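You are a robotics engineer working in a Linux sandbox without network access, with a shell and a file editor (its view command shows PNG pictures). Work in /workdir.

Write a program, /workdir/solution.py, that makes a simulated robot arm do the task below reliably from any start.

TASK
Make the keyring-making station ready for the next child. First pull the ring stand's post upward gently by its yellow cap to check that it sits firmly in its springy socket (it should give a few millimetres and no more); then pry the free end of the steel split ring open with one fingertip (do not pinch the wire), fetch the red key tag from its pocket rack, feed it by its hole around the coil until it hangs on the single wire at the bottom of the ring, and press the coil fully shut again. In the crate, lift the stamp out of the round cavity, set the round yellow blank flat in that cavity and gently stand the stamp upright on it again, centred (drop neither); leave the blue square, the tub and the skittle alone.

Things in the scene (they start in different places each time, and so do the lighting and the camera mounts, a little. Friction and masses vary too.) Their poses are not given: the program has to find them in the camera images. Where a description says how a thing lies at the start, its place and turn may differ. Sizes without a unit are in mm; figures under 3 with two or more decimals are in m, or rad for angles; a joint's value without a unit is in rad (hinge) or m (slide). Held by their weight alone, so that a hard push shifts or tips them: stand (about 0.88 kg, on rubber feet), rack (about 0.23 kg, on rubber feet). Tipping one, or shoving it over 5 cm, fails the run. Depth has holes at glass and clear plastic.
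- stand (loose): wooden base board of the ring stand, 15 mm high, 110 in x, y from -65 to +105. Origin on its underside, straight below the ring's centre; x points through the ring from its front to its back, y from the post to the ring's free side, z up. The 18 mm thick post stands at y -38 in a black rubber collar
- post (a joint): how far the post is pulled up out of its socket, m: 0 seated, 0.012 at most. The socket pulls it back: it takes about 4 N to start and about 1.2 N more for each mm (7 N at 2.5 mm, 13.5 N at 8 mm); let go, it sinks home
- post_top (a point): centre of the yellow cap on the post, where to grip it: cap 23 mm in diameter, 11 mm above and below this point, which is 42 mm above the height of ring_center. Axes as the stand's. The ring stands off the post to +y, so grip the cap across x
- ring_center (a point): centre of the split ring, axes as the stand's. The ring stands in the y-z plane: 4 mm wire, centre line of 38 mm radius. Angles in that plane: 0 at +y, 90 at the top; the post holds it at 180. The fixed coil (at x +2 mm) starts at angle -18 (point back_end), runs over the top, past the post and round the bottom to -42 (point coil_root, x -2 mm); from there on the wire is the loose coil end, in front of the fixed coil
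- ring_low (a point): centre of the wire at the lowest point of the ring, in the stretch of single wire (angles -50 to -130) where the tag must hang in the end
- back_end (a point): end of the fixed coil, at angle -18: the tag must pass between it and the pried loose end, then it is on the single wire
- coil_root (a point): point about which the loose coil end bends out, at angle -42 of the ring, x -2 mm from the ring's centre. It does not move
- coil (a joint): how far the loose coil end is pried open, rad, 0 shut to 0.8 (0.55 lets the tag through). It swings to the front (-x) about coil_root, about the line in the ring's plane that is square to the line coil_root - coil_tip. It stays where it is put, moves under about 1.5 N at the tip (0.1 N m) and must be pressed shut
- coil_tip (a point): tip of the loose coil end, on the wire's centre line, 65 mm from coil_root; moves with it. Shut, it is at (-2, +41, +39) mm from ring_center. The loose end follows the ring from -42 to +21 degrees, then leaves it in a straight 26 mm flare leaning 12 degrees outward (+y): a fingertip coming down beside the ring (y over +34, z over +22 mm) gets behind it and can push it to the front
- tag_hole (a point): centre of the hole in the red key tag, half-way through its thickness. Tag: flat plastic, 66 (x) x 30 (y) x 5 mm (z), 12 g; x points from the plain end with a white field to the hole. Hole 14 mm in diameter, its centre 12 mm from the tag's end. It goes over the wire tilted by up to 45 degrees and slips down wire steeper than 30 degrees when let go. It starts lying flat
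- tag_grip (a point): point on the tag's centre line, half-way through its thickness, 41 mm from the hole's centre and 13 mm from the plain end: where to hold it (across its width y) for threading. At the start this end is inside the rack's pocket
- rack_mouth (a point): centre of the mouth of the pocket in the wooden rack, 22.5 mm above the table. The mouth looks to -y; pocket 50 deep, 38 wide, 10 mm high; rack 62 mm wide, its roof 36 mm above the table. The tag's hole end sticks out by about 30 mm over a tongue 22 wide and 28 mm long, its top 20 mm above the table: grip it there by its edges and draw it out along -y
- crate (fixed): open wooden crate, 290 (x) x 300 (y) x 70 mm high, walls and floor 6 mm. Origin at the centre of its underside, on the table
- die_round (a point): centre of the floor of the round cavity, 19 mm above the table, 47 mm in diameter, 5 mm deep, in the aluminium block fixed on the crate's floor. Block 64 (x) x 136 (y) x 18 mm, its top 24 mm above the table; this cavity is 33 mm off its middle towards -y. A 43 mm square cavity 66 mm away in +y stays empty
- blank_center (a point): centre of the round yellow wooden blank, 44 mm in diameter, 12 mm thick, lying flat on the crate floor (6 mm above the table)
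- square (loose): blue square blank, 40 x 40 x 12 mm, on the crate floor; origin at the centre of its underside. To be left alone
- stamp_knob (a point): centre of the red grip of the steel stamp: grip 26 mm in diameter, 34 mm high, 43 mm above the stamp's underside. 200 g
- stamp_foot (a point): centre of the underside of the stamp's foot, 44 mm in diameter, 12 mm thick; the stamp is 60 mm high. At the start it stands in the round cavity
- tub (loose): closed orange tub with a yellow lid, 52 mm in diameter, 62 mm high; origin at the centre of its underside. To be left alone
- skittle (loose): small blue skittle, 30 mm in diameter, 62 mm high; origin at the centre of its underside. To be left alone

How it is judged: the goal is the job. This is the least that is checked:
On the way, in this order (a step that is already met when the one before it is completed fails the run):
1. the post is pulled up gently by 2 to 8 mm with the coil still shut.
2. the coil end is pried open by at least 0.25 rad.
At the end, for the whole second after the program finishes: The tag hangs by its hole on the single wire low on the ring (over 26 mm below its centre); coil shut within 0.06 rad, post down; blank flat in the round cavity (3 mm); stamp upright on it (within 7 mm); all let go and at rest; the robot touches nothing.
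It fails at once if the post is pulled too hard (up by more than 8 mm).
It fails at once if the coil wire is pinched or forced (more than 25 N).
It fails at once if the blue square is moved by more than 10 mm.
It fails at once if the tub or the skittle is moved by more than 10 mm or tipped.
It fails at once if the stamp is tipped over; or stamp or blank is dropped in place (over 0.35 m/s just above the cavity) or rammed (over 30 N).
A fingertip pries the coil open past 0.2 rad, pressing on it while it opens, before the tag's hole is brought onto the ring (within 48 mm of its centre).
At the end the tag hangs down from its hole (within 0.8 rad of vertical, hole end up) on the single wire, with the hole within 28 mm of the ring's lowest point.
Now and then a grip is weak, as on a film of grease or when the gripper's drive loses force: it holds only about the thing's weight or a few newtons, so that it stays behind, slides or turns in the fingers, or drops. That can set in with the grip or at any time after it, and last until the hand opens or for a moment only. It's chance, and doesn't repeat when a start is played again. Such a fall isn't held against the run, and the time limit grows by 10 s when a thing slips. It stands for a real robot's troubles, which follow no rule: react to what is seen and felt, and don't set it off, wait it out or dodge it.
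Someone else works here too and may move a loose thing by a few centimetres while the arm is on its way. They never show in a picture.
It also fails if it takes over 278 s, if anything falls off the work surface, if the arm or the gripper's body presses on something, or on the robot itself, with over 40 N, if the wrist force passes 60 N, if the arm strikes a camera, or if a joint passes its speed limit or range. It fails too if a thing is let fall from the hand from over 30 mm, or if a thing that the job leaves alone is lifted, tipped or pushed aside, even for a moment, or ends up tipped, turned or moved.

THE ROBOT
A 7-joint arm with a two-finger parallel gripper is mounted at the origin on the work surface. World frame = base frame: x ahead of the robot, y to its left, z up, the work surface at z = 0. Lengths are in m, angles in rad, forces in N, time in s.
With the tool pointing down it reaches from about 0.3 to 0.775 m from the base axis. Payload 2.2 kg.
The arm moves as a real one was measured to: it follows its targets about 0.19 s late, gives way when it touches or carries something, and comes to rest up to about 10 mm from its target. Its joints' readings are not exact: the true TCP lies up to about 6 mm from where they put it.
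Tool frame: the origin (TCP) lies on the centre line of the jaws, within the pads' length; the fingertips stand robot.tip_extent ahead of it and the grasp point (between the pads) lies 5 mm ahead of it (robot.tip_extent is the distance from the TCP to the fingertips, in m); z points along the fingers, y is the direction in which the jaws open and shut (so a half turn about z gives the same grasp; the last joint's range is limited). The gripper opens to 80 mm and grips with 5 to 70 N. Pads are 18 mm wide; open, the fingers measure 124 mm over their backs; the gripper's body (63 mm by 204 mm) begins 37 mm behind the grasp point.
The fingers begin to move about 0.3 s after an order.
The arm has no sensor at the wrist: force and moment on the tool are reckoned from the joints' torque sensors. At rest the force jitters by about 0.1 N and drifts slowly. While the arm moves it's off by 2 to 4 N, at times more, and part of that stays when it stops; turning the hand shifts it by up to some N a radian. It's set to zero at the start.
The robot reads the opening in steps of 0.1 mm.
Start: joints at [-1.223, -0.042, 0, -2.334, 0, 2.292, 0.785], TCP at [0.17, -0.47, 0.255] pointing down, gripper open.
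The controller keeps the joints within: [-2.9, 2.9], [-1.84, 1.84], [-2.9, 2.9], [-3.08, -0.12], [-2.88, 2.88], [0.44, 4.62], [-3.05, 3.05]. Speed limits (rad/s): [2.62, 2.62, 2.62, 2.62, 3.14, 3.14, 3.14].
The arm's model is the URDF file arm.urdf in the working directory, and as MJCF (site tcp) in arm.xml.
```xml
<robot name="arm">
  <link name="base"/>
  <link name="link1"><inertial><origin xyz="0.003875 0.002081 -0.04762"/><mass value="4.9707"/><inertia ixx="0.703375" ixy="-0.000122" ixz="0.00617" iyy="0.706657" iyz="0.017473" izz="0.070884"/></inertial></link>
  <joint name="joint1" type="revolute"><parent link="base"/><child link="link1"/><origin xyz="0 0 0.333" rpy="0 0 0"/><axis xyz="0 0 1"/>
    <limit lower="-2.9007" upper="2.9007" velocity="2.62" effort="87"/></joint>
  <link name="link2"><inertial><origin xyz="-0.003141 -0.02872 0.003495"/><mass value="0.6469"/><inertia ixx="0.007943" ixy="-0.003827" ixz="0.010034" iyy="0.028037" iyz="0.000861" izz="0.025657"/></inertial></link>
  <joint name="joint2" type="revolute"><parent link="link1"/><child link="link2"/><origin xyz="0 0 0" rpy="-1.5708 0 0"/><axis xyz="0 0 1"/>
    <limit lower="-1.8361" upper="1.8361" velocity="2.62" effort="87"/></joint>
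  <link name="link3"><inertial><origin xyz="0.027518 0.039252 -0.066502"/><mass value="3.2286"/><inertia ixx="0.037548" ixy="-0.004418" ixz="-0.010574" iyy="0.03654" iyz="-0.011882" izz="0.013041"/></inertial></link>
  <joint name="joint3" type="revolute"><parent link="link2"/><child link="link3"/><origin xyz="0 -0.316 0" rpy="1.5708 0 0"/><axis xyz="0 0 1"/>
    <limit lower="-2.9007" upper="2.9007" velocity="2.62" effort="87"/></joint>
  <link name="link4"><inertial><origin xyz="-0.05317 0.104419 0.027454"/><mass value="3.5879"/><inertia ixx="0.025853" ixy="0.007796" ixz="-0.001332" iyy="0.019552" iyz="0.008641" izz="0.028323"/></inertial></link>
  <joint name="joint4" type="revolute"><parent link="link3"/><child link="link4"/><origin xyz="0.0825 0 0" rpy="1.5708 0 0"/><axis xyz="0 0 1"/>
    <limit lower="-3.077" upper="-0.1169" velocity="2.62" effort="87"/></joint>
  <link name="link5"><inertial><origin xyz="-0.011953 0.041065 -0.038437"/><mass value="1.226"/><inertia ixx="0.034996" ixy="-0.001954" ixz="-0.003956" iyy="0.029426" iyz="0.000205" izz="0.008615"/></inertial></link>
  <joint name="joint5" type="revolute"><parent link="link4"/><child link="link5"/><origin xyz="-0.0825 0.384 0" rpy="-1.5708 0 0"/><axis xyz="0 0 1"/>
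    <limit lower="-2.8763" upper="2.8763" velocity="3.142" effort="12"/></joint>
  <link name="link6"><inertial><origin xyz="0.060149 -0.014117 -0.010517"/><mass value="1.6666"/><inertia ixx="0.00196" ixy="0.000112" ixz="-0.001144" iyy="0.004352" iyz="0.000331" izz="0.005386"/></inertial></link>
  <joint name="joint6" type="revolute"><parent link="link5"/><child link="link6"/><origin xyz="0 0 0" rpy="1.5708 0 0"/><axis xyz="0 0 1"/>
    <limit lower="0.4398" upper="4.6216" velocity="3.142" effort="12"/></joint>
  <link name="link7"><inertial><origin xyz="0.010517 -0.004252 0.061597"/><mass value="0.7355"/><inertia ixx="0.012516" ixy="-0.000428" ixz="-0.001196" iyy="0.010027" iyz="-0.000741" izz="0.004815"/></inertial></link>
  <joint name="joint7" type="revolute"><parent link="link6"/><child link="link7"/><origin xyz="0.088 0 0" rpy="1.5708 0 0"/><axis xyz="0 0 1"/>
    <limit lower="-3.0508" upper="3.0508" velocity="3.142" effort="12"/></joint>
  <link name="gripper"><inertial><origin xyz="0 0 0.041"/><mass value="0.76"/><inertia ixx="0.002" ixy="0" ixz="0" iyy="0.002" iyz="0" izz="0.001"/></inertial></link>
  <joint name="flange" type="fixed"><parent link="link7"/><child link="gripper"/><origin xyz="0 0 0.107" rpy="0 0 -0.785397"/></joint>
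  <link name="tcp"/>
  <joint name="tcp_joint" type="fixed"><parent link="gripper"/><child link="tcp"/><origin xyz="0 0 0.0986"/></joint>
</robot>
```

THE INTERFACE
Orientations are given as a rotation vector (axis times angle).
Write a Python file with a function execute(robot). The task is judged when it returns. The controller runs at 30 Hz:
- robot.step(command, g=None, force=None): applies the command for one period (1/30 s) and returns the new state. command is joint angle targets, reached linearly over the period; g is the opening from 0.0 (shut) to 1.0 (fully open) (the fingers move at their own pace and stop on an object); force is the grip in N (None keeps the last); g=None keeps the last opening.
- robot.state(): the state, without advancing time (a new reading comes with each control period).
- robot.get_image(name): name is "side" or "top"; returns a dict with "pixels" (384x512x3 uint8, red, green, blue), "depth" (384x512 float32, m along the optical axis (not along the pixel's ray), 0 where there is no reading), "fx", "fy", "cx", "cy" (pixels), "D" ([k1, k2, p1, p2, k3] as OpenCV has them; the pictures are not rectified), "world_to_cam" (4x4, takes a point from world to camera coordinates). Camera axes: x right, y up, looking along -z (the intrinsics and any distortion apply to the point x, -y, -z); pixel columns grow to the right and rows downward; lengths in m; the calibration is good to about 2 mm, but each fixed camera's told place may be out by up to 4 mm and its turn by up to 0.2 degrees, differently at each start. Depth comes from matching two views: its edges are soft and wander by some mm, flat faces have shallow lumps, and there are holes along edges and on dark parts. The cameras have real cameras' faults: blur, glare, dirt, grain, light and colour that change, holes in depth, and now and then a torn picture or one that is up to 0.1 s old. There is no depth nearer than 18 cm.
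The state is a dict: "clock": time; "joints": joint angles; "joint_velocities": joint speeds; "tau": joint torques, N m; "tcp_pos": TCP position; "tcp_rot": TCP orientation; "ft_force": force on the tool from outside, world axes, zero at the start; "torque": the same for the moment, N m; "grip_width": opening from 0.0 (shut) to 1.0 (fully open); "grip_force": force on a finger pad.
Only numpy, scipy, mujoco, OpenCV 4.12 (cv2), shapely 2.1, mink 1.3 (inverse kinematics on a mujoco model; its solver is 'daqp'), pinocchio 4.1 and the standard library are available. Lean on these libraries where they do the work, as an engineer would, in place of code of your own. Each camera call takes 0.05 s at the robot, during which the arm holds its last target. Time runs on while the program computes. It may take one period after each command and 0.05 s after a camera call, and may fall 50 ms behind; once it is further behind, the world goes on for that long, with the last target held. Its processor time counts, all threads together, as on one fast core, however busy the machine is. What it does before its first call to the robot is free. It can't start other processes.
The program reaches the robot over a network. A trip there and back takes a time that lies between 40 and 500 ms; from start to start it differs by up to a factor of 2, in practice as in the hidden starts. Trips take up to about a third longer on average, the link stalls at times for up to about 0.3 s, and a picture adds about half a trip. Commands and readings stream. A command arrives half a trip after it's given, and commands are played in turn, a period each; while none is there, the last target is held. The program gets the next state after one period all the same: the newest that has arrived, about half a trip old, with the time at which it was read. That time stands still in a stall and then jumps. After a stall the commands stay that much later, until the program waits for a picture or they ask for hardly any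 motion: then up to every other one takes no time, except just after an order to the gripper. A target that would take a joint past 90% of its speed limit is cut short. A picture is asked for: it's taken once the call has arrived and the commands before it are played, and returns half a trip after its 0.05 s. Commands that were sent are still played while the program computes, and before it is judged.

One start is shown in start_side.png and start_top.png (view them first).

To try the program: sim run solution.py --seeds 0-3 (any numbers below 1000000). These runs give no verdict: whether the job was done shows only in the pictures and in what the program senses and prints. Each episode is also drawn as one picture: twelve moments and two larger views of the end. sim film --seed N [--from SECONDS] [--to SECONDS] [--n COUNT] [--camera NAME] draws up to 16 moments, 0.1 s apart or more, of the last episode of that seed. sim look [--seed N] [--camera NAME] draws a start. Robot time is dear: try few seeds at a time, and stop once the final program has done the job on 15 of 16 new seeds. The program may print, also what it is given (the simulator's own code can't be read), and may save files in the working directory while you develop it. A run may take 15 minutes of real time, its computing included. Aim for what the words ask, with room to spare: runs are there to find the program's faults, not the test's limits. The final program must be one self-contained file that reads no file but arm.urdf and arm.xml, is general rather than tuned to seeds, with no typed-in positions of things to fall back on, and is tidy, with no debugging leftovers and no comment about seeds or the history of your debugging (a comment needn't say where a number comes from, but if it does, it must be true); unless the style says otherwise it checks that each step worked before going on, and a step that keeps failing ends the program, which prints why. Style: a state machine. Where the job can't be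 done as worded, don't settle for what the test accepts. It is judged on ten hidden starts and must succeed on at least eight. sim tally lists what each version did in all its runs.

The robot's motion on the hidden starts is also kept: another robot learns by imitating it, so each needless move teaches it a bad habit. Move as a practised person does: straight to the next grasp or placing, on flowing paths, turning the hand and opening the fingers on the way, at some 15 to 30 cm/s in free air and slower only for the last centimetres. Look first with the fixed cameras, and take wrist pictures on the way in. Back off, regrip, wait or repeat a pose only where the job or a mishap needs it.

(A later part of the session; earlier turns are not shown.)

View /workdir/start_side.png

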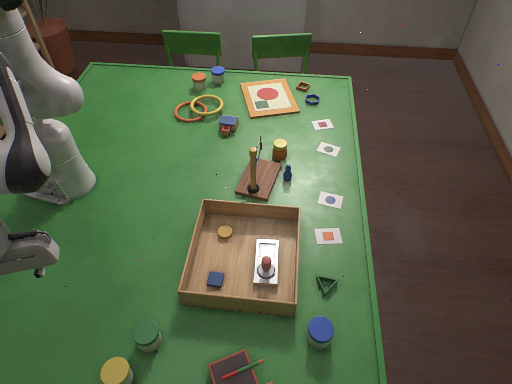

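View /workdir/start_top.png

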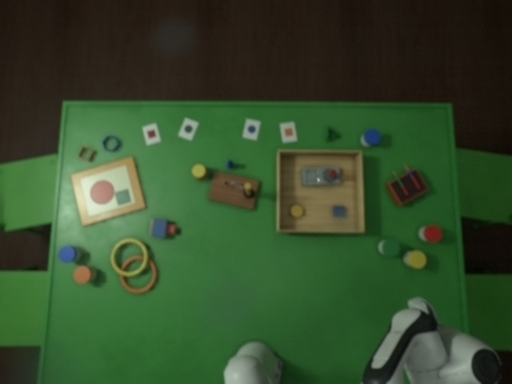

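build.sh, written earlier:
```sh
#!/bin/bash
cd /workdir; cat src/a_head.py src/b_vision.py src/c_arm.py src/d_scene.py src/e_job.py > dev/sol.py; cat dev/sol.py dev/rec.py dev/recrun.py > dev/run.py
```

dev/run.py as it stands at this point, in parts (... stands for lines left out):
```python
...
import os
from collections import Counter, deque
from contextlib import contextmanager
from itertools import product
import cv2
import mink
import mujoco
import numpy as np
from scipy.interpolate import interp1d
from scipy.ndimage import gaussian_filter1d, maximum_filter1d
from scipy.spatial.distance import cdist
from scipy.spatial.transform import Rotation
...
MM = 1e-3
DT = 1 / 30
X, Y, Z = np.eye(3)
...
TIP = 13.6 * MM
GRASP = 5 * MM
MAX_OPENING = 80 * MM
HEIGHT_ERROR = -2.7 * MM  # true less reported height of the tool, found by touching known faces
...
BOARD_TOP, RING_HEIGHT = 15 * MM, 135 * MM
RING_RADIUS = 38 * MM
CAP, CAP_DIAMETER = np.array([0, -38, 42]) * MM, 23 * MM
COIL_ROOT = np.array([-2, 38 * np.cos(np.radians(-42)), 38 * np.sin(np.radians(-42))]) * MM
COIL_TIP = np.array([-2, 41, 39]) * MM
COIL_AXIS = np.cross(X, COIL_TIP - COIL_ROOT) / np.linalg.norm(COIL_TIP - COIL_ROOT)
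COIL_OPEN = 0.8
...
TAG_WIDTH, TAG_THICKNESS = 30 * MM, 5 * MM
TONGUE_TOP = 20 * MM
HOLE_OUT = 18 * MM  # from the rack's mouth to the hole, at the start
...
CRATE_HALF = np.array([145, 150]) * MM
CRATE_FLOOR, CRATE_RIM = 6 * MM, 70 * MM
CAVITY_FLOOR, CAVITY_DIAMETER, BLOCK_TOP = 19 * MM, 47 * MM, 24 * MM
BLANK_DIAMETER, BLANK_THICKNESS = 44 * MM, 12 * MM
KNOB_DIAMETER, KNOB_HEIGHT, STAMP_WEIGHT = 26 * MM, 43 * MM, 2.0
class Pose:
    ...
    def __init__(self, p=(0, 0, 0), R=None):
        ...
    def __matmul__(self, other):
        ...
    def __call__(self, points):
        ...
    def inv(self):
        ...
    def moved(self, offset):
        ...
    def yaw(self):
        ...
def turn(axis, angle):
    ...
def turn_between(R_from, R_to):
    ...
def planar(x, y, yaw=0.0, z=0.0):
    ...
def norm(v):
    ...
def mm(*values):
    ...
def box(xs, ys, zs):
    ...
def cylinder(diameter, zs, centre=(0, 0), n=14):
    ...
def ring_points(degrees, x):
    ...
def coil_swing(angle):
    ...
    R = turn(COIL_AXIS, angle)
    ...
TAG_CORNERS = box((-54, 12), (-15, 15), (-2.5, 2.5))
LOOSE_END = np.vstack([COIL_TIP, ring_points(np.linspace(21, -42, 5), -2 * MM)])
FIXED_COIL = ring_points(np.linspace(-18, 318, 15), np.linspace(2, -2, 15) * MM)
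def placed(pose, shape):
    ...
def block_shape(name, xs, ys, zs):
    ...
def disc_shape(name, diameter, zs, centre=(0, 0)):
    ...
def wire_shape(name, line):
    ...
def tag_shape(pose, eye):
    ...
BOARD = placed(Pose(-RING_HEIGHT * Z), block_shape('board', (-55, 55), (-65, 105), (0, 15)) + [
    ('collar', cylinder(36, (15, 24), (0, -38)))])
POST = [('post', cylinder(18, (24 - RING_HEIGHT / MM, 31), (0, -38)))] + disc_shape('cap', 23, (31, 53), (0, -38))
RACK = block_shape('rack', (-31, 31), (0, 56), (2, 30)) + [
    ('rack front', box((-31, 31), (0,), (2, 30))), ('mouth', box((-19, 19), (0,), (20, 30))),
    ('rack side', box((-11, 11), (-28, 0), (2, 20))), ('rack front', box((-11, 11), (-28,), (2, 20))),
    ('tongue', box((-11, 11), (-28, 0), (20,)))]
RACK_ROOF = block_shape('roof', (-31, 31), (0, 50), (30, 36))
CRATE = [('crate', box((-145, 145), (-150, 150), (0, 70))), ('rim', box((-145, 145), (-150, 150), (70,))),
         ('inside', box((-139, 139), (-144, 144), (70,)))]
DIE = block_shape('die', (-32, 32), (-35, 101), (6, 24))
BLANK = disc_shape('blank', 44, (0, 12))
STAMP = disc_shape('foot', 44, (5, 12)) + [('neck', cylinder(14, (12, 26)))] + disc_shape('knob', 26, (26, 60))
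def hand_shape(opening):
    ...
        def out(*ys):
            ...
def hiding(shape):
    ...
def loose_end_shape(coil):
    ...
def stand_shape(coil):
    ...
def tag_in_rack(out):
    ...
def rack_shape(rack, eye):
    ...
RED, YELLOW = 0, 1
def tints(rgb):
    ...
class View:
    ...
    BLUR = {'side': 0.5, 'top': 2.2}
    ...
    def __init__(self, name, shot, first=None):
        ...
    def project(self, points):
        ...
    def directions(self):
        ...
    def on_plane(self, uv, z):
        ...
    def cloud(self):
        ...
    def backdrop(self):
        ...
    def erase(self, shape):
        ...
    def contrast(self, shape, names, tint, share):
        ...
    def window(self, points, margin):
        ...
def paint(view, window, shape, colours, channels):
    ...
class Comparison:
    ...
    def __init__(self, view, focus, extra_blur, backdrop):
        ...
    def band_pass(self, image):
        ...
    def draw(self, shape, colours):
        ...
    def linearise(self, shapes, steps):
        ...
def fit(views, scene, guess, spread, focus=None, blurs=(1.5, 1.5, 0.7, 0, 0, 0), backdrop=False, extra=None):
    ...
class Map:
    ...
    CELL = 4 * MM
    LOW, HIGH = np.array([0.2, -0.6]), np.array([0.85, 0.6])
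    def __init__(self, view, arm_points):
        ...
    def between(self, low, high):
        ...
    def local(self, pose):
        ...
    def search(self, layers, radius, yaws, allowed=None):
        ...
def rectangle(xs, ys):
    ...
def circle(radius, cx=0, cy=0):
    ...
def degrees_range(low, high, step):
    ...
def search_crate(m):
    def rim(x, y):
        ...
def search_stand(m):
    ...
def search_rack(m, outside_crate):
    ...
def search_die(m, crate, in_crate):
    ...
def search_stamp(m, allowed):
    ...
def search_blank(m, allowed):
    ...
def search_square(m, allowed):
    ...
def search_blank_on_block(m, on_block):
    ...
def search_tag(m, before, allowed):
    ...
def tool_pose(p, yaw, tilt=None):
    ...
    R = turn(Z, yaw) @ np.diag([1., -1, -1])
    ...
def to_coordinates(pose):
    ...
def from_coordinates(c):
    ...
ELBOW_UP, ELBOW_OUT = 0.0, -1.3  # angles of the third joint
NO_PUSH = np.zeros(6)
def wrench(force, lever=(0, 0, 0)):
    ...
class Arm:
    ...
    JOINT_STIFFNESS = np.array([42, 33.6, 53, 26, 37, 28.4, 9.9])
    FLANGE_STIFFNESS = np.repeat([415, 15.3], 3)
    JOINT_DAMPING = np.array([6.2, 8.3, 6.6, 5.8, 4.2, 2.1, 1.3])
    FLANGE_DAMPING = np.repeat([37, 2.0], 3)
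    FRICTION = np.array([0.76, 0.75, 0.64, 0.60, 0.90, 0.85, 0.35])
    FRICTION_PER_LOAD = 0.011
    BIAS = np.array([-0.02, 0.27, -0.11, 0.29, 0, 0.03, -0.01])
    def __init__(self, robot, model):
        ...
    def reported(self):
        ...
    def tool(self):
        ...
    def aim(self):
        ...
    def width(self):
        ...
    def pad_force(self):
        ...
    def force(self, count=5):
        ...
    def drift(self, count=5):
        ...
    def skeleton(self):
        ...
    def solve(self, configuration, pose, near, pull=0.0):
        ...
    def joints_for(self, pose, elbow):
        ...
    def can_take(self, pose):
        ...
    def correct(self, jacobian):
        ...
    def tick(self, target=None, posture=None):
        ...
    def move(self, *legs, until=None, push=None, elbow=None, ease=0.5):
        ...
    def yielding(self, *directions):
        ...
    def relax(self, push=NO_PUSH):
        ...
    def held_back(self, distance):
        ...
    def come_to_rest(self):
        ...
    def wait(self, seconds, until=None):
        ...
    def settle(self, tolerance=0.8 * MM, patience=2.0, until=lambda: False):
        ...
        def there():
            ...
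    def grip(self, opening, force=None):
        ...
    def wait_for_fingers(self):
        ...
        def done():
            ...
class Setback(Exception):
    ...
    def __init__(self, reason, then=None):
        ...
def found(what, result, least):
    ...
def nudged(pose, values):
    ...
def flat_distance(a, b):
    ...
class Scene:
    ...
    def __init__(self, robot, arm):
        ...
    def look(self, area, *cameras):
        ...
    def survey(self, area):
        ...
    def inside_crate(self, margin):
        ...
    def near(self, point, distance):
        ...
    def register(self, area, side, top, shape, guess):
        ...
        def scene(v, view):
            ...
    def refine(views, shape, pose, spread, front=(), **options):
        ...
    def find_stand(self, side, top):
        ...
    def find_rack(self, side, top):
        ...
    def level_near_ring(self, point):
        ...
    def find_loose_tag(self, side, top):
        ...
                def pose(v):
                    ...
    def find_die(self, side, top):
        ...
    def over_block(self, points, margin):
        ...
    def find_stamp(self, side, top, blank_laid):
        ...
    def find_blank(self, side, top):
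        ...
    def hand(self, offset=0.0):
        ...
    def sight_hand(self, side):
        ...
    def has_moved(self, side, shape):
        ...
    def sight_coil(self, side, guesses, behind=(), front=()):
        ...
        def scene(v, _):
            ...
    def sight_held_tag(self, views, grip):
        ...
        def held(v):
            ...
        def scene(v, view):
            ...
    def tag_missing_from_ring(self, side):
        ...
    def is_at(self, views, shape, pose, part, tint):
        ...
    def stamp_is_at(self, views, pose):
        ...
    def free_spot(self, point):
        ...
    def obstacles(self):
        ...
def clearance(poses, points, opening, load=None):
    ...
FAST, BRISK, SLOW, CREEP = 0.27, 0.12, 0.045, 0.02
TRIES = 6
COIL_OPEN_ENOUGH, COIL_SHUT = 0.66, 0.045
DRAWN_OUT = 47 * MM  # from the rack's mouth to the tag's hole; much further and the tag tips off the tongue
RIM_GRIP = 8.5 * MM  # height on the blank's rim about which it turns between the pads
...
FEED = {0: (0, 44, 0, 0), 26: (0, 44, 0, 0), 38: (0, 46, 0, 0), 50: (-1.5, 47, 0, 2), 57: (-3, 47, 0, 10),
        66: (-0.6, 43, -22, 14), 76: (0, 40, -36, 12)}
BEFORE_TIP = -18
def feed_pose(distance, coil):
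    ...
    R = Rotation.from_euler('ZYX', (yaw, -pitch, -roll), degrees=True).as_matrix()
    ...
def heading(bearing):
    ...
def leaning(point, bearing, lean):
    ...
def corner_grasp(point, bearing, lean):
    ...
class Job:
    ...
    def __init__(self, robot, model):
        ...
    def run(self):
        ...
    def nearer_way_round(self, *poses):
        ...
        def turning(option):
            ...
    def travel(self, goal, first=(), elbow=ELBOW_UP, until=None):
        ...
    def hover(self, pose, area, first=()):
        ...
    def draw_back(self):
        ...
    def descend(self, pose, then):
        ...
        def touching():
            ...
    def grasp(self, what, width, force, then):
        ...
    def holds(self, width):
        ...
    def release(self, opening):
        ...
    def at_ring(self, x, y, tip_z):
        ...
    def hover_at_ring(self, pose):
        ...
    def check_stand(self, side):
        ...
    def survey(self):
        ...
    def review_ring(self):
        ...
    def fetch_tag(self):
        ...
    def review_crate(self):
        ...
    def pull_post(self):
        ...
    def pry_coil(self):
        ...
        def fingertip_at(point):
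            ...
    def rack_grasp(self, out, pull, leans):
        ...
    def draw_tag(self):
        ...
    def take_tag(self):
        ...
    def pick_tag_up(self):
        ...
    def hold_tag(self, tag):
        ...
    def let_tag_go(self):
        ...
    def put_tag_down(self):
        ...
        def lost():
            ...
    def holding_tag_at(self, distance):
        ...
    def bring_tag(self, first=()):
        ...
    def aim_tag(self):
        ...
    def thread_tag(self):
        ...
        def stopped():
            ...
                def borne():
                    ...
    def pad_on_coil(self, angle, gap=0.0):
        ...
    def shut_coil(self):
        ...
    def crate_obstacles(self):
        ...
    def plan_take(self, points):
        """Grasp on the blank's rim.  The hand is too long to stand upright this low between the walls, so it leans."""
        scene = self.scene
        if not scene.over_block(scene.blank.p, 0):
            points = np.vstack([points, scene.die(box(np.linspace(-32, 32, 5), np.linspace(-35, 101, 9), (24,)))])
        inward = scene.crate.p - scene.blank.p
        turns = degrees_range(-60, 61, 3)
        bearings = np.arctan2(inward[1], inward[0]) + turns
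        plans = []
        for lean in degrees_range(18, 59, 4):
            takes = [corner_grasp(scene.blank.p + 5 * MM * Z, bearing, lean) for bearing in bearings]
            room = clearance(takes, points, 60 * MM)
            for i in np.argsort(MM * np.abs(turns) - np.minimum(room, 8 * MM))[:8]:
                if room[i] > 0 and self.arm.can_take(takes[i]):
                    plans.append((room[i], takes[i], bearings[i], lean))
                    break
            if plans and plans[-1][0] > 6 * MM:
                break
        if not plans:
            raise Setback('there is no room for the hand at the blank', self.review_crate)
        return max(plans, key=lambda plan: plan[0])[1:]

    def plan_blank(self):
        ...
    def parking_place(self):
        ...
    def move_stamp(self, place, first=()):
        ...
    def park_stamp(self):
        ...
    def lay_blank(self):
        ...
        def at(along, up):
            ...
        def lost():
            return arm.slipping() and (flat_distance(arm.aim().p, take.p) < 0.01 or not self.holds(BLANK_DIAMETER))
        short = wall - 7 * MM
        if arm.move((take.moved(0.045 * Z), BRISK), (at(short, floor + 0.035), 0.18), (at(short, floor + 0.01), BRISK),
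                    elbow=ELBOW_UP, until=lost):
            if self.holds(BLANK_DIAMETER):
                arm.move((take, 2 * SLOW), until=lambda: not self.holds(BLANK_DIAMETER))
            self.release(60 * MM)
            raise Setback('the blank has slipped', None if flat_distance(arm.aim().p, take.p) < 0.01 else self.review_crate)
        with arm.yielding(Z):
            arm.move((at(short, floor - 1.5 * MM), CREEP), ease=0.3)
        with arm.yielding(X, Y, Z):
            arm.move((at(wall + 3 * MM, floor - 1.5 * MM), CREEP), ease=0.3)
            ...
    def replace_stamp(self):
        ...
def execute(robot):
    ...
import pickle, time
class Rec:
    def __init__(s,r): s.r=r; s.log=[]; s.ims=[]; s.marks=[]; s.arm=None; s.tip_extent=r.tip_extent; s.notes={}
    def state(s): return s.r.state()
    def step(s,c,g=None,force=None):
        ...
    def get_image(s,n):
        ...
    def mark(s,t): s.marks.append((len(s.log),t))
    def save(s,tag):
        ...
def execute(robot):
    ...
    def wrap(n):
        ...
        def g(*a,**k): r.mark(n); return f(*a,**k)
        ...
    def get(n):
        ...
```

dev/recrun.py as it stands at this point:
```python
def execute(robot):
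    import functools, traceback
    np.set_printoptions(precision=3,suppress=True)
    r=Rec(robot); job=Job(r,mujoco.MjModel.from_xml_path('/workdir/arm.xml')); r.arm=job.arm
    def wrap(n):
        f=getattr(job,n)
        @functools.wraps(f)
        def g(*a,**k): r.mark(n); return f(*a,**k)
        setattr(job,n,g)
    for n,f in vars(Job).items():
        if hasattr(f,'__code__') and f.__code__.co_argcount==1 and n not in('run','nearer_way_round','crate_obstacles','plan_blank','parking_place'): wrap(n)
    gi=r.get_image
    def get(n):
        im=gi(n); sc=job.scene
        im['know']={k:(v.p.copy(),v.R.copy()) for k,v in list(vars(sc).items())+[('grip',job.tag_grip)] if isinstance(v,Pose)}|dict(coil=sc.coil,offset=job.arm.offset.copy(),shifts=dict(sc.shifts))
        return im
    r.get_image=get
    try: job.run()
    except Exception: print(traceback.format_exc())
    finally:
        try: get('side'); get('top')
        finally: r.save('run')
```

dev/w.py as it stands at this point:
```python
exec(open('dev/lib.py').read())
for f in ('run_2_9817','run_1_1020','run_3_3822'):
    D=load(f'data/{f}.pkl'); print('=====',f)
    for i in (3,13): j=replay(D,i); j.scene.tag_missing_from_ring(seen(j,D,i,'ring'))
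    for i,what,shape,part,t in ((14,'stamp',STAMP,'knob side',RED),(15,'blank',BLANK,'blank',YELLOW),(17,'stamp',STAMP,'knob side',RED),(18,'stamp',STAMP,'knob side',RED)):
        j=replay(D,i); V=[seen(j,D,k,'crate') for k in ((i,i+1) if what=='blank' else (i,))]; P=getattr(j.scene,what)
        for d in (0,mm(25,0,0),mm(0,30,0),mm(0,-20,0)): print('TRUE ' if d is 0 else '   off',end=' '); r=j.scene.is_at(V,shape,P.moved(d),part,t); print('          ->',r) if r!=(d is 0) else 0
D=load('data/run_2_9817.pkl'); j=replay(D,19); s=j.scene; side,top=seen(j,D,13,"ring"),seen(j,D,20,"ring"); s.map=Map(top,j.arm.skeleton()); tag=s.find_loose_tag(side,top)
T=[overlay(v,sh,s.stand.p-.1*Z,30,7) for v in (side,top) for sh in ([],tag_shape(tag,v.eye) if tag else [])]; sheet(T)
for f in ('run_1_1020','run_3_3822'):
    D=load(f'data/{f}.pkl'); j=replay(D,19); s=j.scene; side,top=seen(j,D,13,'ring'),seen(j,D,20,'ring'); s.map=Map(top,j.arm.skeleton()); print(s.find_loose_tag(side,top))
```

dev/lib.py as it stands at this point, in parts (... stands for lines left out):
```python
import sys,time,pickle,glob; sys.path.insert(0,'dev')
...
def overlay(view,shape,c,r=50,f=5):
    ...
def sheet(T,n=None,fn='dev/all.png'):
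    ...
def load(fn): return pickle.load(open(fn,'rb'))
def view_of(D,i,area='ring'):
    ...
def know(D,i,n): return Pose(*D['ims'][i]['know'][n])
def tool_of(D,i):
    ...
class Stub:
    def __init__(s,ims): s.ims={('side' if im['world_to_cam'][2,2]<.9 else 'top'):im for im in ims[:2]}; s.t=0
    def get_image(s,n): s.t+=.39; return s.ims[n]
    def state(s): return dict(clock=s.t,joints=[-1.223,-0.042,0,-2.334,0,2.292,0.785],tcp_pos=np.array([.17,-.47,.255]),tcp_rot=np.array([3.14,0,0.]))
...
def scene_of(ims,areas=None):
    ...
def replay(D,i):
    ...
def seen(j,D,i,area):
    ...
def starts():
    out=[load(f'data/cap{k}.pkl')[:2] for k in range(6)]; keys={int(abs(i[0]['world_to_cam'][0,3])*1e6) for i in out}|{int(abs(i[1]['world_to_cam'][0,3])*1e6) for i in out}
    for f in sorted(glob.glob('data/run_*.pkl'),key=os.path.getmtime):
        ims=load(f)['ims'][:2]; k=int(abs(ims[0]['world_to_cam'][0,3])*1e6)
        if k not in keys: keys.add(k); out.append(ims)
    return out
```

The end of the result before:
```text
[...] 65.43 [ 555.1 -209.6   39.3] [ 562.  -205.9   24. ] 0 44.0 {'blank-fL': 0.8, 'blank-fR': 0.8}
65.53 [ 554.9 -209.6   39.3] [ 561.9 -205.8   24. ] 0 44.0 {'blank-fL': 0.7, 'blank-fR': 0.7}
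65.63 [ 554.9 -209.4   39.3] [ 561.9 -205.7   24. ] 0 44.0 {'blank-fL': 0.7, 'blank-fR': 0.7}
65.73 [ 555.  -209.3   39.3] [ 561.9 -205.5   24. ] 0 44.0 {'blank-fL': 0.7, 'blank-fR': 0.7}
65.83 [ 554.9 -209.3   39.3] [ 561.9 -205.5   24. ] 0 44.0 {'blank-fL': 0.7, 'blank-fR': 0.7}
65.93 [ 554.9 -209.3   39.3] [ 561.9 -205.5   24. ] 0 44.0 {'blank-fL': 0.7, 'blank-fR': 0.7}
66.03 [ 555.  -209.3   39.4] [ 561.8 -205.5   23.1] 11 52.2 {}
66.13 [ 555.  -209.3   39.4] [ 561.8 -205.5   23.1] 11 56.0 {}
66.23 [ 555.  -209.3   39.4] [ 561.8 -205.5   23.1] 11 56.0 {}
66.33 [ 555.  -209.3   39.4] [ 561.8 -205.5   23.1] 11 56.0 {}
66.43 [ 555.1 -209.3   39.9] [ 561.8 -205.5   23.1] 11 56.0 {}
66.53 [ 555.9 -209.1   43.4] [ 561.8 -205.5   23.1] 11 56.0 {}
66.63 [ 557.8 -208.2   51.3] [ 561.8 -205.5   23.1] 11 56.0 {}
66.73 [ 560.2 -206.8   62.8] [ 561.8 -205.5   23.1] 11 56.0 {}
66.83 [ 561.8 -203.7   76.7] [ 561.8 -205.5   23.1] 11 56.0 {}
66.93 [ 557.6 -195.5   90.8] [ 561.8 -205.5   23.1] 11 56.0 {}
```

```bash
cd /workdir && export OMP_NUM_THREADS=1 OPENBLAS_NUM_THREADS=1 && python - <<'E'
exec(open('dev/ed.py').read())
sub(J,"""                arm.move((take, 2 * SLOW), until=lambda: not self.holds(BLANK_DIAMETER))
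            self.release(60 * MM)
            raise Setback('the blank has slipped', None if flat_distance(arm.aim().p, take.p) < 0.01 else self.review_crate)
""","""                arm.move((take, 2 * SLOW), until=lambda: not self.holds(BLANK_DIAMETER))
                arm.come_to_rest()
            if not self.holds(BLANK_DIAMETER):
                arm.move((arm.aim().moved(0.02 * Z), BRISK))  # fingers that open on top of the blank would flip it
            self.release(60 * MM)
            raise Setback('the blank has slipped', None if flat_distance(arm.aim().p, take.p) < 0.01 else self.review_crate)
""")
sub(J,"""        turns = degrees_range(-60, 61, 3)
""","""        turns = degrees_range(-180, 180, 10) if on_block else degrees_range(-60, 61, 3)
""")
sub(J,"""        if not scene.over_block(scene.blank.p, 0):
""","""        on_block = scene.over_block(scene.blank.p, 0)
        if not on_block:
""")
sub(J,"np.minimum(room, 8 * MM))[:8]:","np.minimum(room, 8 * MM))[:18]:")
s=open('dev/recrun.py').read().replace("'parking_place'","'parking_place','way_up','fetch_tag','let_tag_go'"); open('dev/recrun.py','w').write(s)
E
GRIP=4 timeout 3000 python dev/tf.py 123 124 1 v | grep -v "^tag \[\|^stand\|^park\|^stamp\|^arc " | cut -c1-150; GRIP=4 timeout 3000 python dev/tf.py 102 103 1 v | grep -v "^tag \[\|^stand\|^park\|^stamp\|^arc "| cut -c1-150; dev/build.sh; time sim run dev/run.py --seeds 3-5 | cut -c1-220
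```

```text
== 123 (4, 0.9, 99.0, 1.2) OK t=93 {'post': 3.16, 'coil': 0.79, 'tilt': 0.44, 'q7': 1.15, 'qv': 1.15, 'q4': 2.81, 'q3': 1.28, 'q5': 0.76, 'q6': 3.96} 
   {'fR-ring': 63.0, 'fL-ring': 60.2, 'coil-fL': 1.9, 'ring-tag': 5.3, 'coil-fR': 3.6, 'blank-die': 9.1, 'blank-stamp': 8.7}
The post gives 3.7 mm at about 8 N.
blank [ 30.    16.    46.62 -18.  ] 0.014300678
blank [ 30.    16.    46.62 -18.  ] 0.014300678
WEAK at 61.0
blank down [ 0.45 -0.99 -0.52] [-0.32  0.67 -0.   -1.89 -0.25  2.37  0.16]
66 s, lay_blank: the blank may not lie in the cavity
blank [ 18.    16.    26.14 -60.  ] 0.013996459
blank down [-0.5   0.36  1.18] [-0.35  0.62  0.   -2.01  0.02  2.6   1.01]
The station is ready.
== 102 (4, 0.3, 99.0, 0.9) OK t=91 {'post': 2.5, 'coil': 0.76, 'tilt': 0.3, 'q7': 1.15, 'qv': 1.3, 'q4': 2.6, 'q3': 1.24, 'q5': 0.75, 'q6': 3.49} tag 
   {'fL-ring': 60.8, 'fR-ring': 61.1, 'coil-fL': 2.0, 'ring-tag': 3.1, 'coil-fR': 3.5, 'blank-die': 9.9, 'blank-stamp': 9.8}
The post gives 4.5 mm at about 8 N.
blank [ 42.    16.    41.61 -36.  ] 0.016654113
blank [ 42.    16.    41.61 -36.  ] 0.016654113
WEAK at 65.1
67 s, lay_blank: the blank has slipped
blank [ 42.    16.    41.61 -36.  ] 0.016654113
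blank down [ 0.91  0.34 -0.54] [-0.33  0.91 -0.   -1.41 -0.19  1.9   0.46]
The station is ready.
seed 3: ran (88.68 s, 2.14 s of it while the program computed)
  peaks (forces smoothed over 0.04 s; joint_speed as a share of its limit): {'wrist_N': 7.29, 'joint_speed': 0.56}
  printed:
    arc 0 0 [253. 248. 243. 238. 233. 228. 223.] 223 2.9
    hand [-2.917  0.524 -2.7  ] 0.7021567423366883
    The post gives 3.3 mm at about 8 N.
    coil [(array([0.767]), [np.float64(0.13184671665715075)]), (array([0.607]), [np.float64(-0.08378054242089106)])]
    arc 0 0 [208. 185. 161. 138. 115.  91.  68.] 68 1.2
    hand [-3.124 -3.587 -2.7  ] 0.6694036889342017
    arc 5 4 [ 63. 110. 157. 204. 203. 185. 166.] 155 4.3
    tag [ 4.155 -1.038  2.049] [-32.722   0.     11.025] 0.011154317620528974 0.4463770862694513
    stand [-0.08  -0.417  0.   ] -0.0017593730979226906 0.6736839480055208
    coil [(array([0.763]), [np.float64(0.1803543520683265)])]
    coil [(array([-0.001]), [np.float64(0.1440468796861658)]), (array([0.17]), [np.float64(-0.010041936832796639)])]
    hangs 0.657107
    blank [ 26.     16.    -42.035  72.   ] 0.021760873
    park 0.016447102651000023 [ 0.045 -0.1    0.006]
    arc 1 3 [220. 235. 210. 185. 160. 136. 111.] 111 2.2
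    hand [-2.901  0.735 -2.7  ] 0.6197762015827686
    knob side [ 0.262 -1.098  0.   ] [0.33]
    stamp down 0.2686106487702483
    blank [ 26.     16.    -42.035  72.   ] 0.01631071
    arc 1 0 [110. 117. 118. 110. 103.  95.  88.] 88 3.0
    blank [0.164 0.391 0.   ] [ 0.08 -0.1 ]
    blank down [-0.945 -2.105  1.331] [-0.359  0.939 -0.002 -1.38  -0.167  2.204  0.008]
    arc 0 0 [81. 84. 87. 90. 93. 95. 98.] 98 2.0
    hand [-1.732  1.534 -2.7  ] 0.5888407274093519
    knob side [0.323 0.626 0.   ] [0.29]
    stamp down 0.14621377475118602
    knob side [-1.087 -1.754  0.   ] [0.27]
    The station is ready.
    saved /workdir/data/run_4_1629.pkl
seed 4: ran (89.38 s, 2.47 s of it while the program computed)
  peaks (forces smoothed over 0.04 s; joint_speed as a share of its limit): {'wrist_N': 7.31, 'joint_speed': 0.42}
  printed:
    arc 0 0 [253. 248. 243. 238. 233. 228. 223.] 223 3.2
    hand [-6.274 -0.013 -2.7  ] 0.45970202337058286
    The post gives 3.8 mm at about 8 N.
    coil [(array([0.763]), [np.float64(0.09695968263498489)]), (array([0.62]), [np.float64(0.022702798337462027)])]
    arc 5 2 [208. 214. 205. 196. 174. 151.  76.] 68 1.2
    hand [-6.584 -3.954 -2.7  ] 0.49340340230184765
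    arc 2 2 [ 63.  84. 105. 126. 147. 162. 164.] 155 2.7
    tag [ 3.134 -0.324  0.405] [-29.254  -0.     11.676] 0.03806082373891015 0.3487802022969064
    stand [-0.678 -0.011  0.   ] -0.004940846017364636 0.6875634212380645
    coil [(array([0.757]), [np.float64(0.20153432774290503)])]
    coil [(array([-0.034]), [np.float64(0.15614675001950862)]), (array([0.215]), [np.float64(-0.006384085936303352)])]
    hangs 0.3123905
    blank [ 34.     16.    -45.594  30.   ] 0.018268349
    park 0.017102474346756935 [ 0.015 -0.08   0.006]
    arc 2 0 [220. 237. 224. 196. 167. 139. 111.] 111 2.0
    hand [-7.826  2.977 -2.7  ] 0.439942812264685
    knob side [ 0.394 -0.805  0.   ] [0.14]
    stamp down -0.03084903079862006
    blank [ 34.     16.    -45.594  30.   ] 0.017121071
    arc 1 0 [ 96. 107. 103.  99.  95.  91.  88.] 88 1.6
    blank [-0.051 -0.112  0.   ] [ 0.02 -0.  ]
    59 s, lay_blank: the blank has been moved
    arc 0 0 [121. 142. 164. 185. 207. 228. 250.] 250 2.2
    stamp [ 0.546 -0.257  0.006] 0.6336725059614978
    blank [ 34.    16.   -45.44  30.  ] 0.017350208
    arc 0 0 [250. 223. 196. 169. 142. 115.  88.] 88 2.5
    blank [ 1.256 -2.219  0.   ] [0.09 0.  ]
    blank down [-2.843 -0.748  0.862] [-0.3    0.84  -0.    -1.537 -0.014  2.063  0.764]
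    arc 0 3 [81. 84. 87. 90. 92. 95. 98.] 98 2.6
    hand [-6.904  3.192 -2.7  ] 0.3300305185012974
    knob side [0.074 0.018 0.   ] [0.28]
    stamp down 0.3113617418048359
    knob side [-1.112 -1.477  0.   ] [0.11]
    The station is ready.
    saved /workdir/data/run_5_8934.pkl
seed 5: ran (98.73 s, 3.89 s of it while the program computed)
  peaks (forces smoothed over 0.04 s; joint_speed as a share of its limit): {'wrist_N': 7.36, 'joint_speed': 0.36}
  printed:
    arc 0 0 [253. 248. 243. 238. 233. 228. 223.] 223 3.1
    hand [-5.212  2.201 -2.7  ] 0.5474691400361462
    The post gives 3.6 mm at about 8 N.
    coil [(array([0.765]), [np.float64(0.15735222594956233)]), (array([0.56]), [np.float64(0.016315326924539186)])]
    arc 1 1 [208. 202. 175. 148. 122.  95.  68.] 68 1.3
    hand [-5.659 -0.254 -2.7  ] 0.6496113389664508
    arc 0 0 [ 63.  78.  93. 109. 124. 139. 155.] 155 2.7
    tag [ 4.413 -2.141  2.153] [-27.314  -0.     10.492] -0.0014023709260000165 0.44435241301638784
    stand [ 0.108 -0.013  0.   ] -0.0010039112495434377 0.6471873744833225
    coil [(array([0.765]), [np.float64(0.29761521492590826)])]
    coil [(array([0.002]), [np.float64(0.18728490239103923)]), (array([0.241]), [np.float64(0.018945200777067073)])]
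    hangs 0.82108825
    blank [ 38.     16.    -44.467  60.   ] 0.013752446
    park 0.018416110426187515 [ 0.035 -0.11   0.006]
    arc 2 0 [220. 238. 212. 187. 162. 136. 111.] 111 1.9
    hand [-4.562  3.293 -2.7  ] 0.4255634633148635
    knob side [-0.242 -1.739  0.   ] [0.19]
    stamp down 0.22763411261269434
    blank [ 38.     16.    -44.467  60.   ] 0.013752446
    arc 1 0 [110. 119. 116. 109. 102.  95.  88.] 88 3.0
    blank [-0.19   0.201  0.   ] [-0.17 -0.14]
    58 s, lay_blank: the blank has been moved
    arc 0 0 [119. 141. 163. 185. 206. 228. 250.] 250 2.8
    stamp [ 0.535 -0.254  0.006] 0.49801228566189015
    blank [ 38.     16.    -44.471  60.   ] 0.0137508735
    arc 0 0 [250. 223. 196. 169. 142. 115.  88.] 88 2.5
    blank [-0.035  0.195  0.   ] [-0.17 -0.13]
    65 s, lay_blank: the blank has been moved
    arc 0 0 [119. 141. 163. 185. 206. 228. 250.] 250 2.8
    stamp [ 0.535 -0.255  0.006] 0.49840996510175817
    blank [ 38.     16.    -44.466  60.   ] 0.013752639
    arc 0 0 [250. 223. 196. 169. 142. 115.  88.] 88 2.5
    blank [-0.009  0.128  0.   ] [-0.17 -0.13]
    72 s, lay_blank: the blank has been moved
    arc 0 0 [119. 141. 163. 185. 206. 228. 250.] 250 2.8
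    stamp [ 0.535 -0.254  0.006] 0.4986039535281689
    blank [ 38.     16.    -44.393  60.   ] 0.013782537
    arc 0 0 [250. 223. 196. 169. 142. 115.  88.] 88 2.5
    blank [0.073 0.17  0.   ] [-0.17 -0.13]
    79 s, lay_blank: the blank has been moved
    arc 0 0 [119. 141. 163. 185. 206. 228. 250.] 250 2.8
    stamp [ 0.535 -0.255  0.006] 0.49868255215245993
    blank [ 38.     16.    -44.393  60.   ] 0.013782357
    arc 0 0 [250. 223. 196. 169. 142. 115.  88.] 88 2.5
    blank [0.031 0.231 0.   ] [-0.16 -0.13]
    86 s, lay_blank: the blank has been moved
    arc 0 0 [119. 141. 163. 185. 206. 228. 250.] 250 2.8
    stamp [ 0.535 -0.254  0.006] 0.493714836719931
    blank [ 38.     16.    -44.378  60.   ] 0.013788737
    arc 0 0 [250. 223. 196. 169. 142. 115.  88.] 88 2.5
    blank [0.062 0.195 0.   ] [-0.18 -0.13]
    93 s, lay_blank: the blank has been moved
    arc 0 0 [119. 141. 163. 185. 206. 228. 250.] 250 2.8
    stamp [ 0.535 -0.255  0.006] 0.4998926783310559
    Giving up: lay_blank has been tried 6 times.
    saved /workdir/data/run_6_6951.pkl
seed 3 drawn, picture: /workdir/pics/film_21_3.png
seed 4 drawn, picture: /workdir/pics/film_21_4.png
seed 5 drawn, picture: /workdir/pics/film_21_5.png
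3 run

real	1m21.403s
user	0m0.030s
sys	0m0.009s
```

```bash
cd /workdir && export OMP_NUM_THREADS=1 OPENBLAS_NUM_THREADS=1 && python - <<'E'
exec(open('dev/lib.py').read())
T=[]
for f in ('run_4_1629','run_5_8934','run_6_6951'):
    D=load(f'data/{f}.pkl'); k=[k for k,m in D['marks'] if m=='lay_blank'][0]; i=[i for i,im in enumerate(D['ims']) if im['k']>k][0]
    j=replay(D,i)
    for n in (i,i+1):
        v=seen(j,D,n,'crate'); T.append(overlay(v,[],j.scene.blank.p,45,4)); T.append(overlay(v,placed(j.scene.blank,BLANK)+j.scene.hand(),j.scene.blank.p,45,4))
sheet(T,4)
E
```

View /workdir/dev/all.png

View /workdir/pics/film_21_4.png

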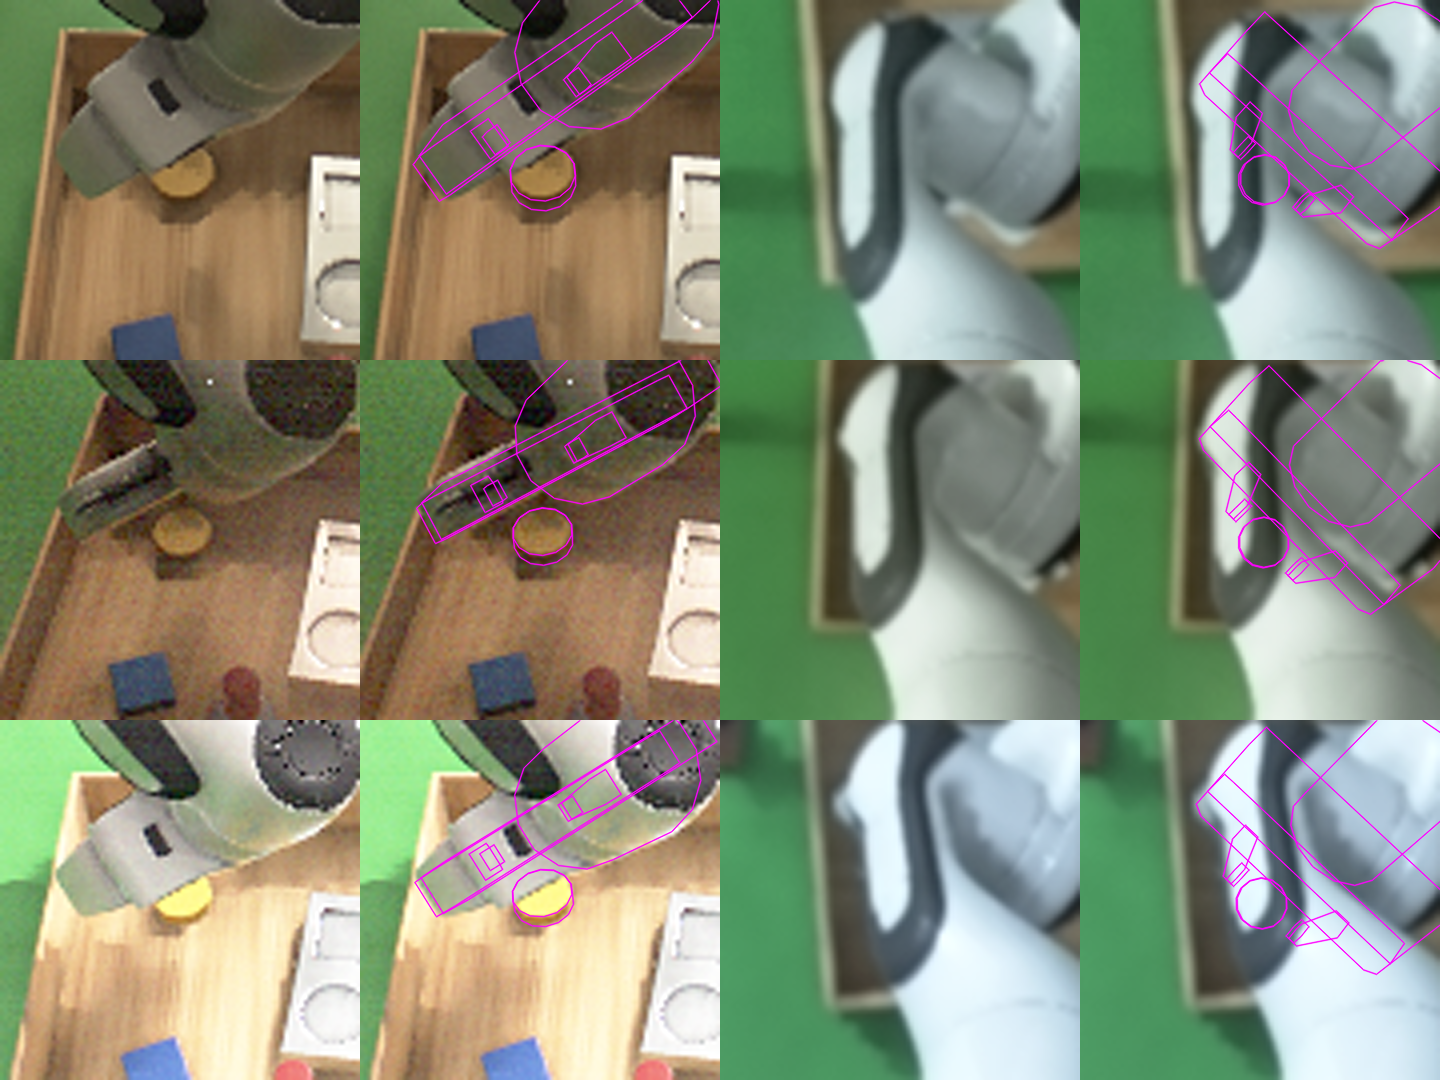

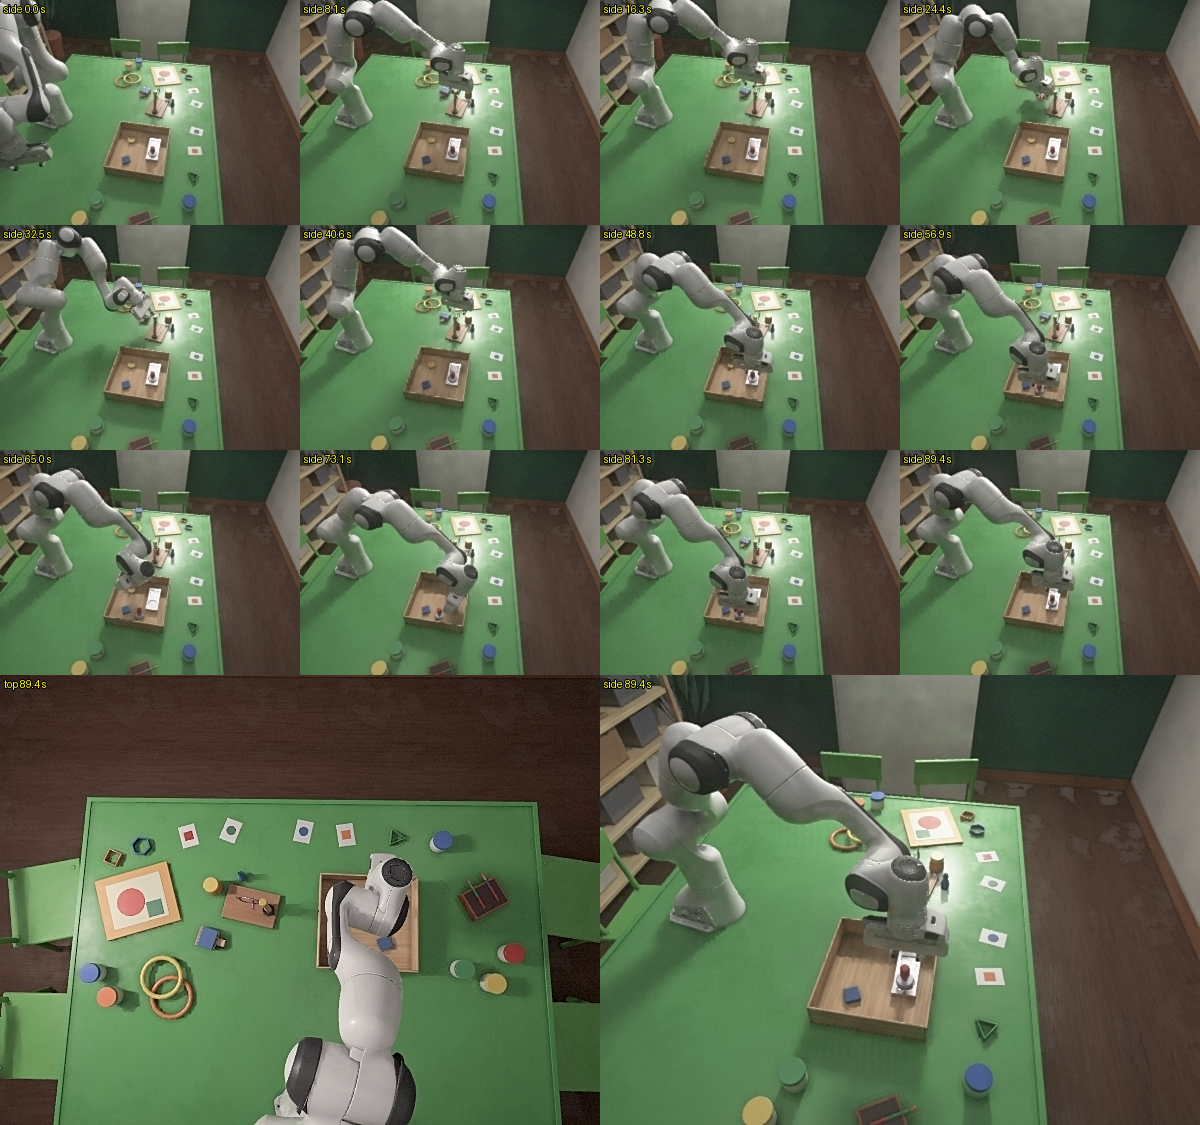

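```bash
cd /workdir && export OMP_NUM_THREADS=1 OPENBLAS_NUM_THREADS=1 && cat > dev/t1.py <<'E'
exec(open('dev/lib.py').read())
import io,contextlib
def first_after(D,name,n=0,cam='side'):
    k=[k for k,m in D['marks'] if m==name][0]; return [i for i,im in enumerate(D['ims']) if im['k']>k and im['name']==cam][n]
for f in sorted(glob.glob('data/run_*.pkl')):
    D=load(f); print(f)
    try: i=first_after(D,'lay_blank')
    except IndexError: continue
    j=replay(D,i); s=j.scene; v=seen(j,D,i,'crate')
    hand=s.hand()+placed(j.arm.tool(),[('bulk',box((-24,24),(-104,104),(-110,-55))),('bulk',cylinder(110,(-230,-105)))])
    for off in ((0,0,0),(20,0,0),(0,-20,0),(-25,-15,0),(30,-20,0)):
        pose=s.blank.moved(mm(*off)); sn,m=s.refine([v],BLANK,pose,(.008,.008),hand)
        print('  blank',off,(sn.p-pose.p)*1e3,round(m,2),[round(float(v.contrast(placed(sn,BLANK)+hand,('blank',),YELLOW,sh)),2) for sh in(.25,.5)])
    i=first_after(D,'pry_coil'); j=replay(D,i); s=j.scene; v=seen(j,D,i,'ring'); o=io.StringIO()
    with contextlib.redirect_stdout(o): s.sight_coil(v,np.arange(.76,0,-.18),behind=s.hand())
    import re; print('  coil',[round(float(x),2) for x in re.findall(r'-?\d+\.\d+',o.getvalue())])
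    i=first_after(D,'lay_blank',1); out=[]
    for off in ((0,0,0),(10,0,0),(0,12,0),(-20,0,0),(0,-30,0),(25,25,0)):
        j=replay(D,i); s=j.scene; v=seen(j,D,i,'crate'); j.arm.offset=j.arm.offset+mm(*off)
        vals,(m,)=fit([v], lambda q, _: s.hand(np.r_[q, 0]), (0, 0), (0.01, 0.01),focus=('body', 'pad', 'finger'), backdrop=True); out.append((np.round(vals*1e3+off[:2]).tolist(),round(float(m),2)))
    print('  hand',out)
E
python dev/t1.py
```

```text
data/run_0_9817.pkl
  blank (0, 0, 0) [0.27 0.61 0.  ] 0.44 [0.29, 0.28]
  blank (20, 0, 0) [-18.97  -1.6    0.  ] 0.28 [0.29, 0.29]
  blank (0, -20, 0) [ 1.14 16.36  0.  ] 0.26 [0.29, 0.29]
  blank (-25, -15, 0) [-8.76 -2.46  0.  ] 0.04 [-0.16, -0.17]
  blank (30, -20, 0) [ 4.38 -0.71  0.  ] 0.04 [-0.07, -0.07]
  coil [0.75, 0.12, 0.59, -0.01, 0.36, 0.02, 0.21, -0.0, 0.01, 0.04]
  hand [([0.0, -1.0], 0.6), ([1.0, -1.0], 0.58), ([0.0, 2.0], 0.5), ([-19.0, 0.0], 0.38), ([-2.0, -27.0], 0.07), ([25.0, 20.0], 0.33)]
data/run_1_1020.pkl
  blank (0, 0, 0) [0.32 0.92 0.  ] 0.45 [0.26, 0.26]
  blank (20, 0, 0) [-18.32  -3.31   0.  ] 0.28 [0.27, 0.26]
  blank (0, -20, 0) [ 1.47 10.31  0.  ] 0.09 [0.26, 0.26]
  blank (-25, -15, 0) [ 5.62 -1.61  0.  ] 0.07 [0.22, -0.03]
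  blank (30, -20, 0) [ 0.77 -1.4   0.  ] 0.09 [-0.11, -0.12]
  coil [0.76, 0.5, 0.55, 0.0, 0.34, -0.01, 0.14, 0.01, 0.06, 0.02]
  hand [([-1.0, -1.0], 0.57), ([-1.0, -1.0], 0.57), ([-1.0, 0.0], 0.53), ([-12.0, -1.0], 0.31), ([1.0, -19.0], 0.1), ([20.0, 20.0], 0.17)]
data/run_2_9817.pkl
  blank (0, 0, 0) [0.27 0.56 0.  ] 0.48 [0.29, 0.28]
  blank (20, 0, 0) [-19.62  -0.46   0.  ] 0.41 [0.29, 0.28]
  blank (0, -20, 0) [ 1.09 16.52  0.  ] 0.3 [0.29, 0.28]
  blank (-25, -15, 0) [-8.82 -2.39  0.  ] 0.04 [-0.16, -0.16]
  blank (30, -20, 0) [ 6.07 -0.93  0.  ] 0.05 [-0.07, -0.07]
  coil [0.75, 0.13, 0.59, -0.01, 0.36, 0.02, 0.22, 0.0, 0.01, 0.03]
  hand [([1.0, -0.0], 0.6), ([1.0, -0.0], 0.59), ([1.0, 1.0], 0.54), ([-20.0, 1.0], 0.36), ([-1.0, -27.0], 0.06), ([26.0, 20.0], 0.33)]
data/run_3_3822.pkl
  blank (0, 0, 0) [0.2  0.51 0.  ] 0.47 [0.19, 0.19]
  blank (20, 0, 0) [-6.89  2.86  0.  ] 0.16 [0.18, 0.18]
  blank (0, -20, 0) [ 1.44 -1.92  0.  ] 0.12 [0.18, 0.01]
  blank (-25, -15, 0) [ -6.42 -11.75   0.  ] 0.03 [-0.05, -0.06]
  blank (30, -20, 0) [ 1.55 -5.82  0.  ] 0.05 [-0.09, -0.09]
  coil [0.73, 0.16, 0.71, 0.14, 0.27, 0.11, 0.22, 0.12, 0.06, 0.14]
  hand [([1.0, 0.0], 0.64), ([2.0, 0.0], 0.62), ([1.0, 1.0], 0.58), ([-16.0, -1.0], 0.47), ([1.0, -26.0], 0.14), ([26.0, 20.0], 0.37)]
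data/run_4_1629.pkl
  blank (0, 0, 0) [-0.83  3.19  0.  ] 0.24 [0.13, 0.11]
  blank (20, 0, 0) [-17.34  -1.37   0.  ] 0.1 [0.14, 0.12]
  blank (0, -20, 0) [2.63 0.03 0.  ] 0.06 [0.13, 0.05]
  blank (-25, -15, 0) [16.32  6.44  0.  ] 0.06 [0.14, 0.11]
  blank (30, -20, 0) [3.46 2.04 0.  ] 0.0 [0.0, -0.02]
  coil [0.77, 0.13, 0.65, -0.04, 0.42, -0.11, 0.2, -0.11, 0.11]
  hand [([1.0, 1.0], 0.59), ([2.0, 1.0], 0.58), ([1.0, 1.0], 0.59), ([-14.0, -0.0], 0.42), ([1.0, -20.0], 0.11), ([24.0, 20.0], 0.41)]
data/run_5_8934.pkl
  blank (0, 0, 0) [-0.15  0.52  0.  ] 0.21 [0.12, 0.07]
  blank (20, 0, 0) [0.5  1.53 0.  ] 0.01 [0.06, -0.01]
  blank (0, -20, 0) [-0.34 17.72  0.  ] 0.09 [0.13, 0.07]
  blank (-25, -15, 0) [-11.93   3.11   0.  ] 0.01 [0.02, -0.06]
  blank (30, -20, 0) [3.89 3.63 0.  ] 0.01 [0.01, -0.07]
  coil [0.76, 0.1, 0.68, 0.02, 0.4, -0.03, 0.21, -0.03, -0.01, 0.01]
  hand [([-1.0, 0.0], 0.39), ([-1.0, 0.0], 0.39), ([-2.0, 0.0], 0.39), ([-7.0, 1.0], 0.28), ([-1.0, -8.0], 0.24), ([20.0, 14.0], 0.18)]
data/run_6_6951.pkl
  blank (0, 0, 0) [-0.06  0.23  0.  ] 0.22 [0.25, 0.23]
  blank (20, 0, 0) [-11.92  -2.01   0.  ] 0.03 [0.25, 0.23]
  blank (0, -20, 0) [0.81 3.73 0.  ] 0.09 [0.25, 0.22]
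  blank (-25, -15, 0) [15.43  5.57  0.  ] 0.07 [0.23, 0.19]
  blank (30, -20, 0) [0.42 0.63 0.  ] 0.01 [0.03, 0.01]
  coil [0.77, 0.16, 0.58, 0.02, 0.37, 0.01, 0.25, 0.0, 0.01]
  hand [([-2.0, 0.0], 0.51), ([-2.0, 0.0], 0.51), ([-2.0, 0.0], 0.51), ([-6.0, 0.0], 0.33), ([-1.0, -3.0], 0.4), ([21.0, 13.0], 0.12)]
```

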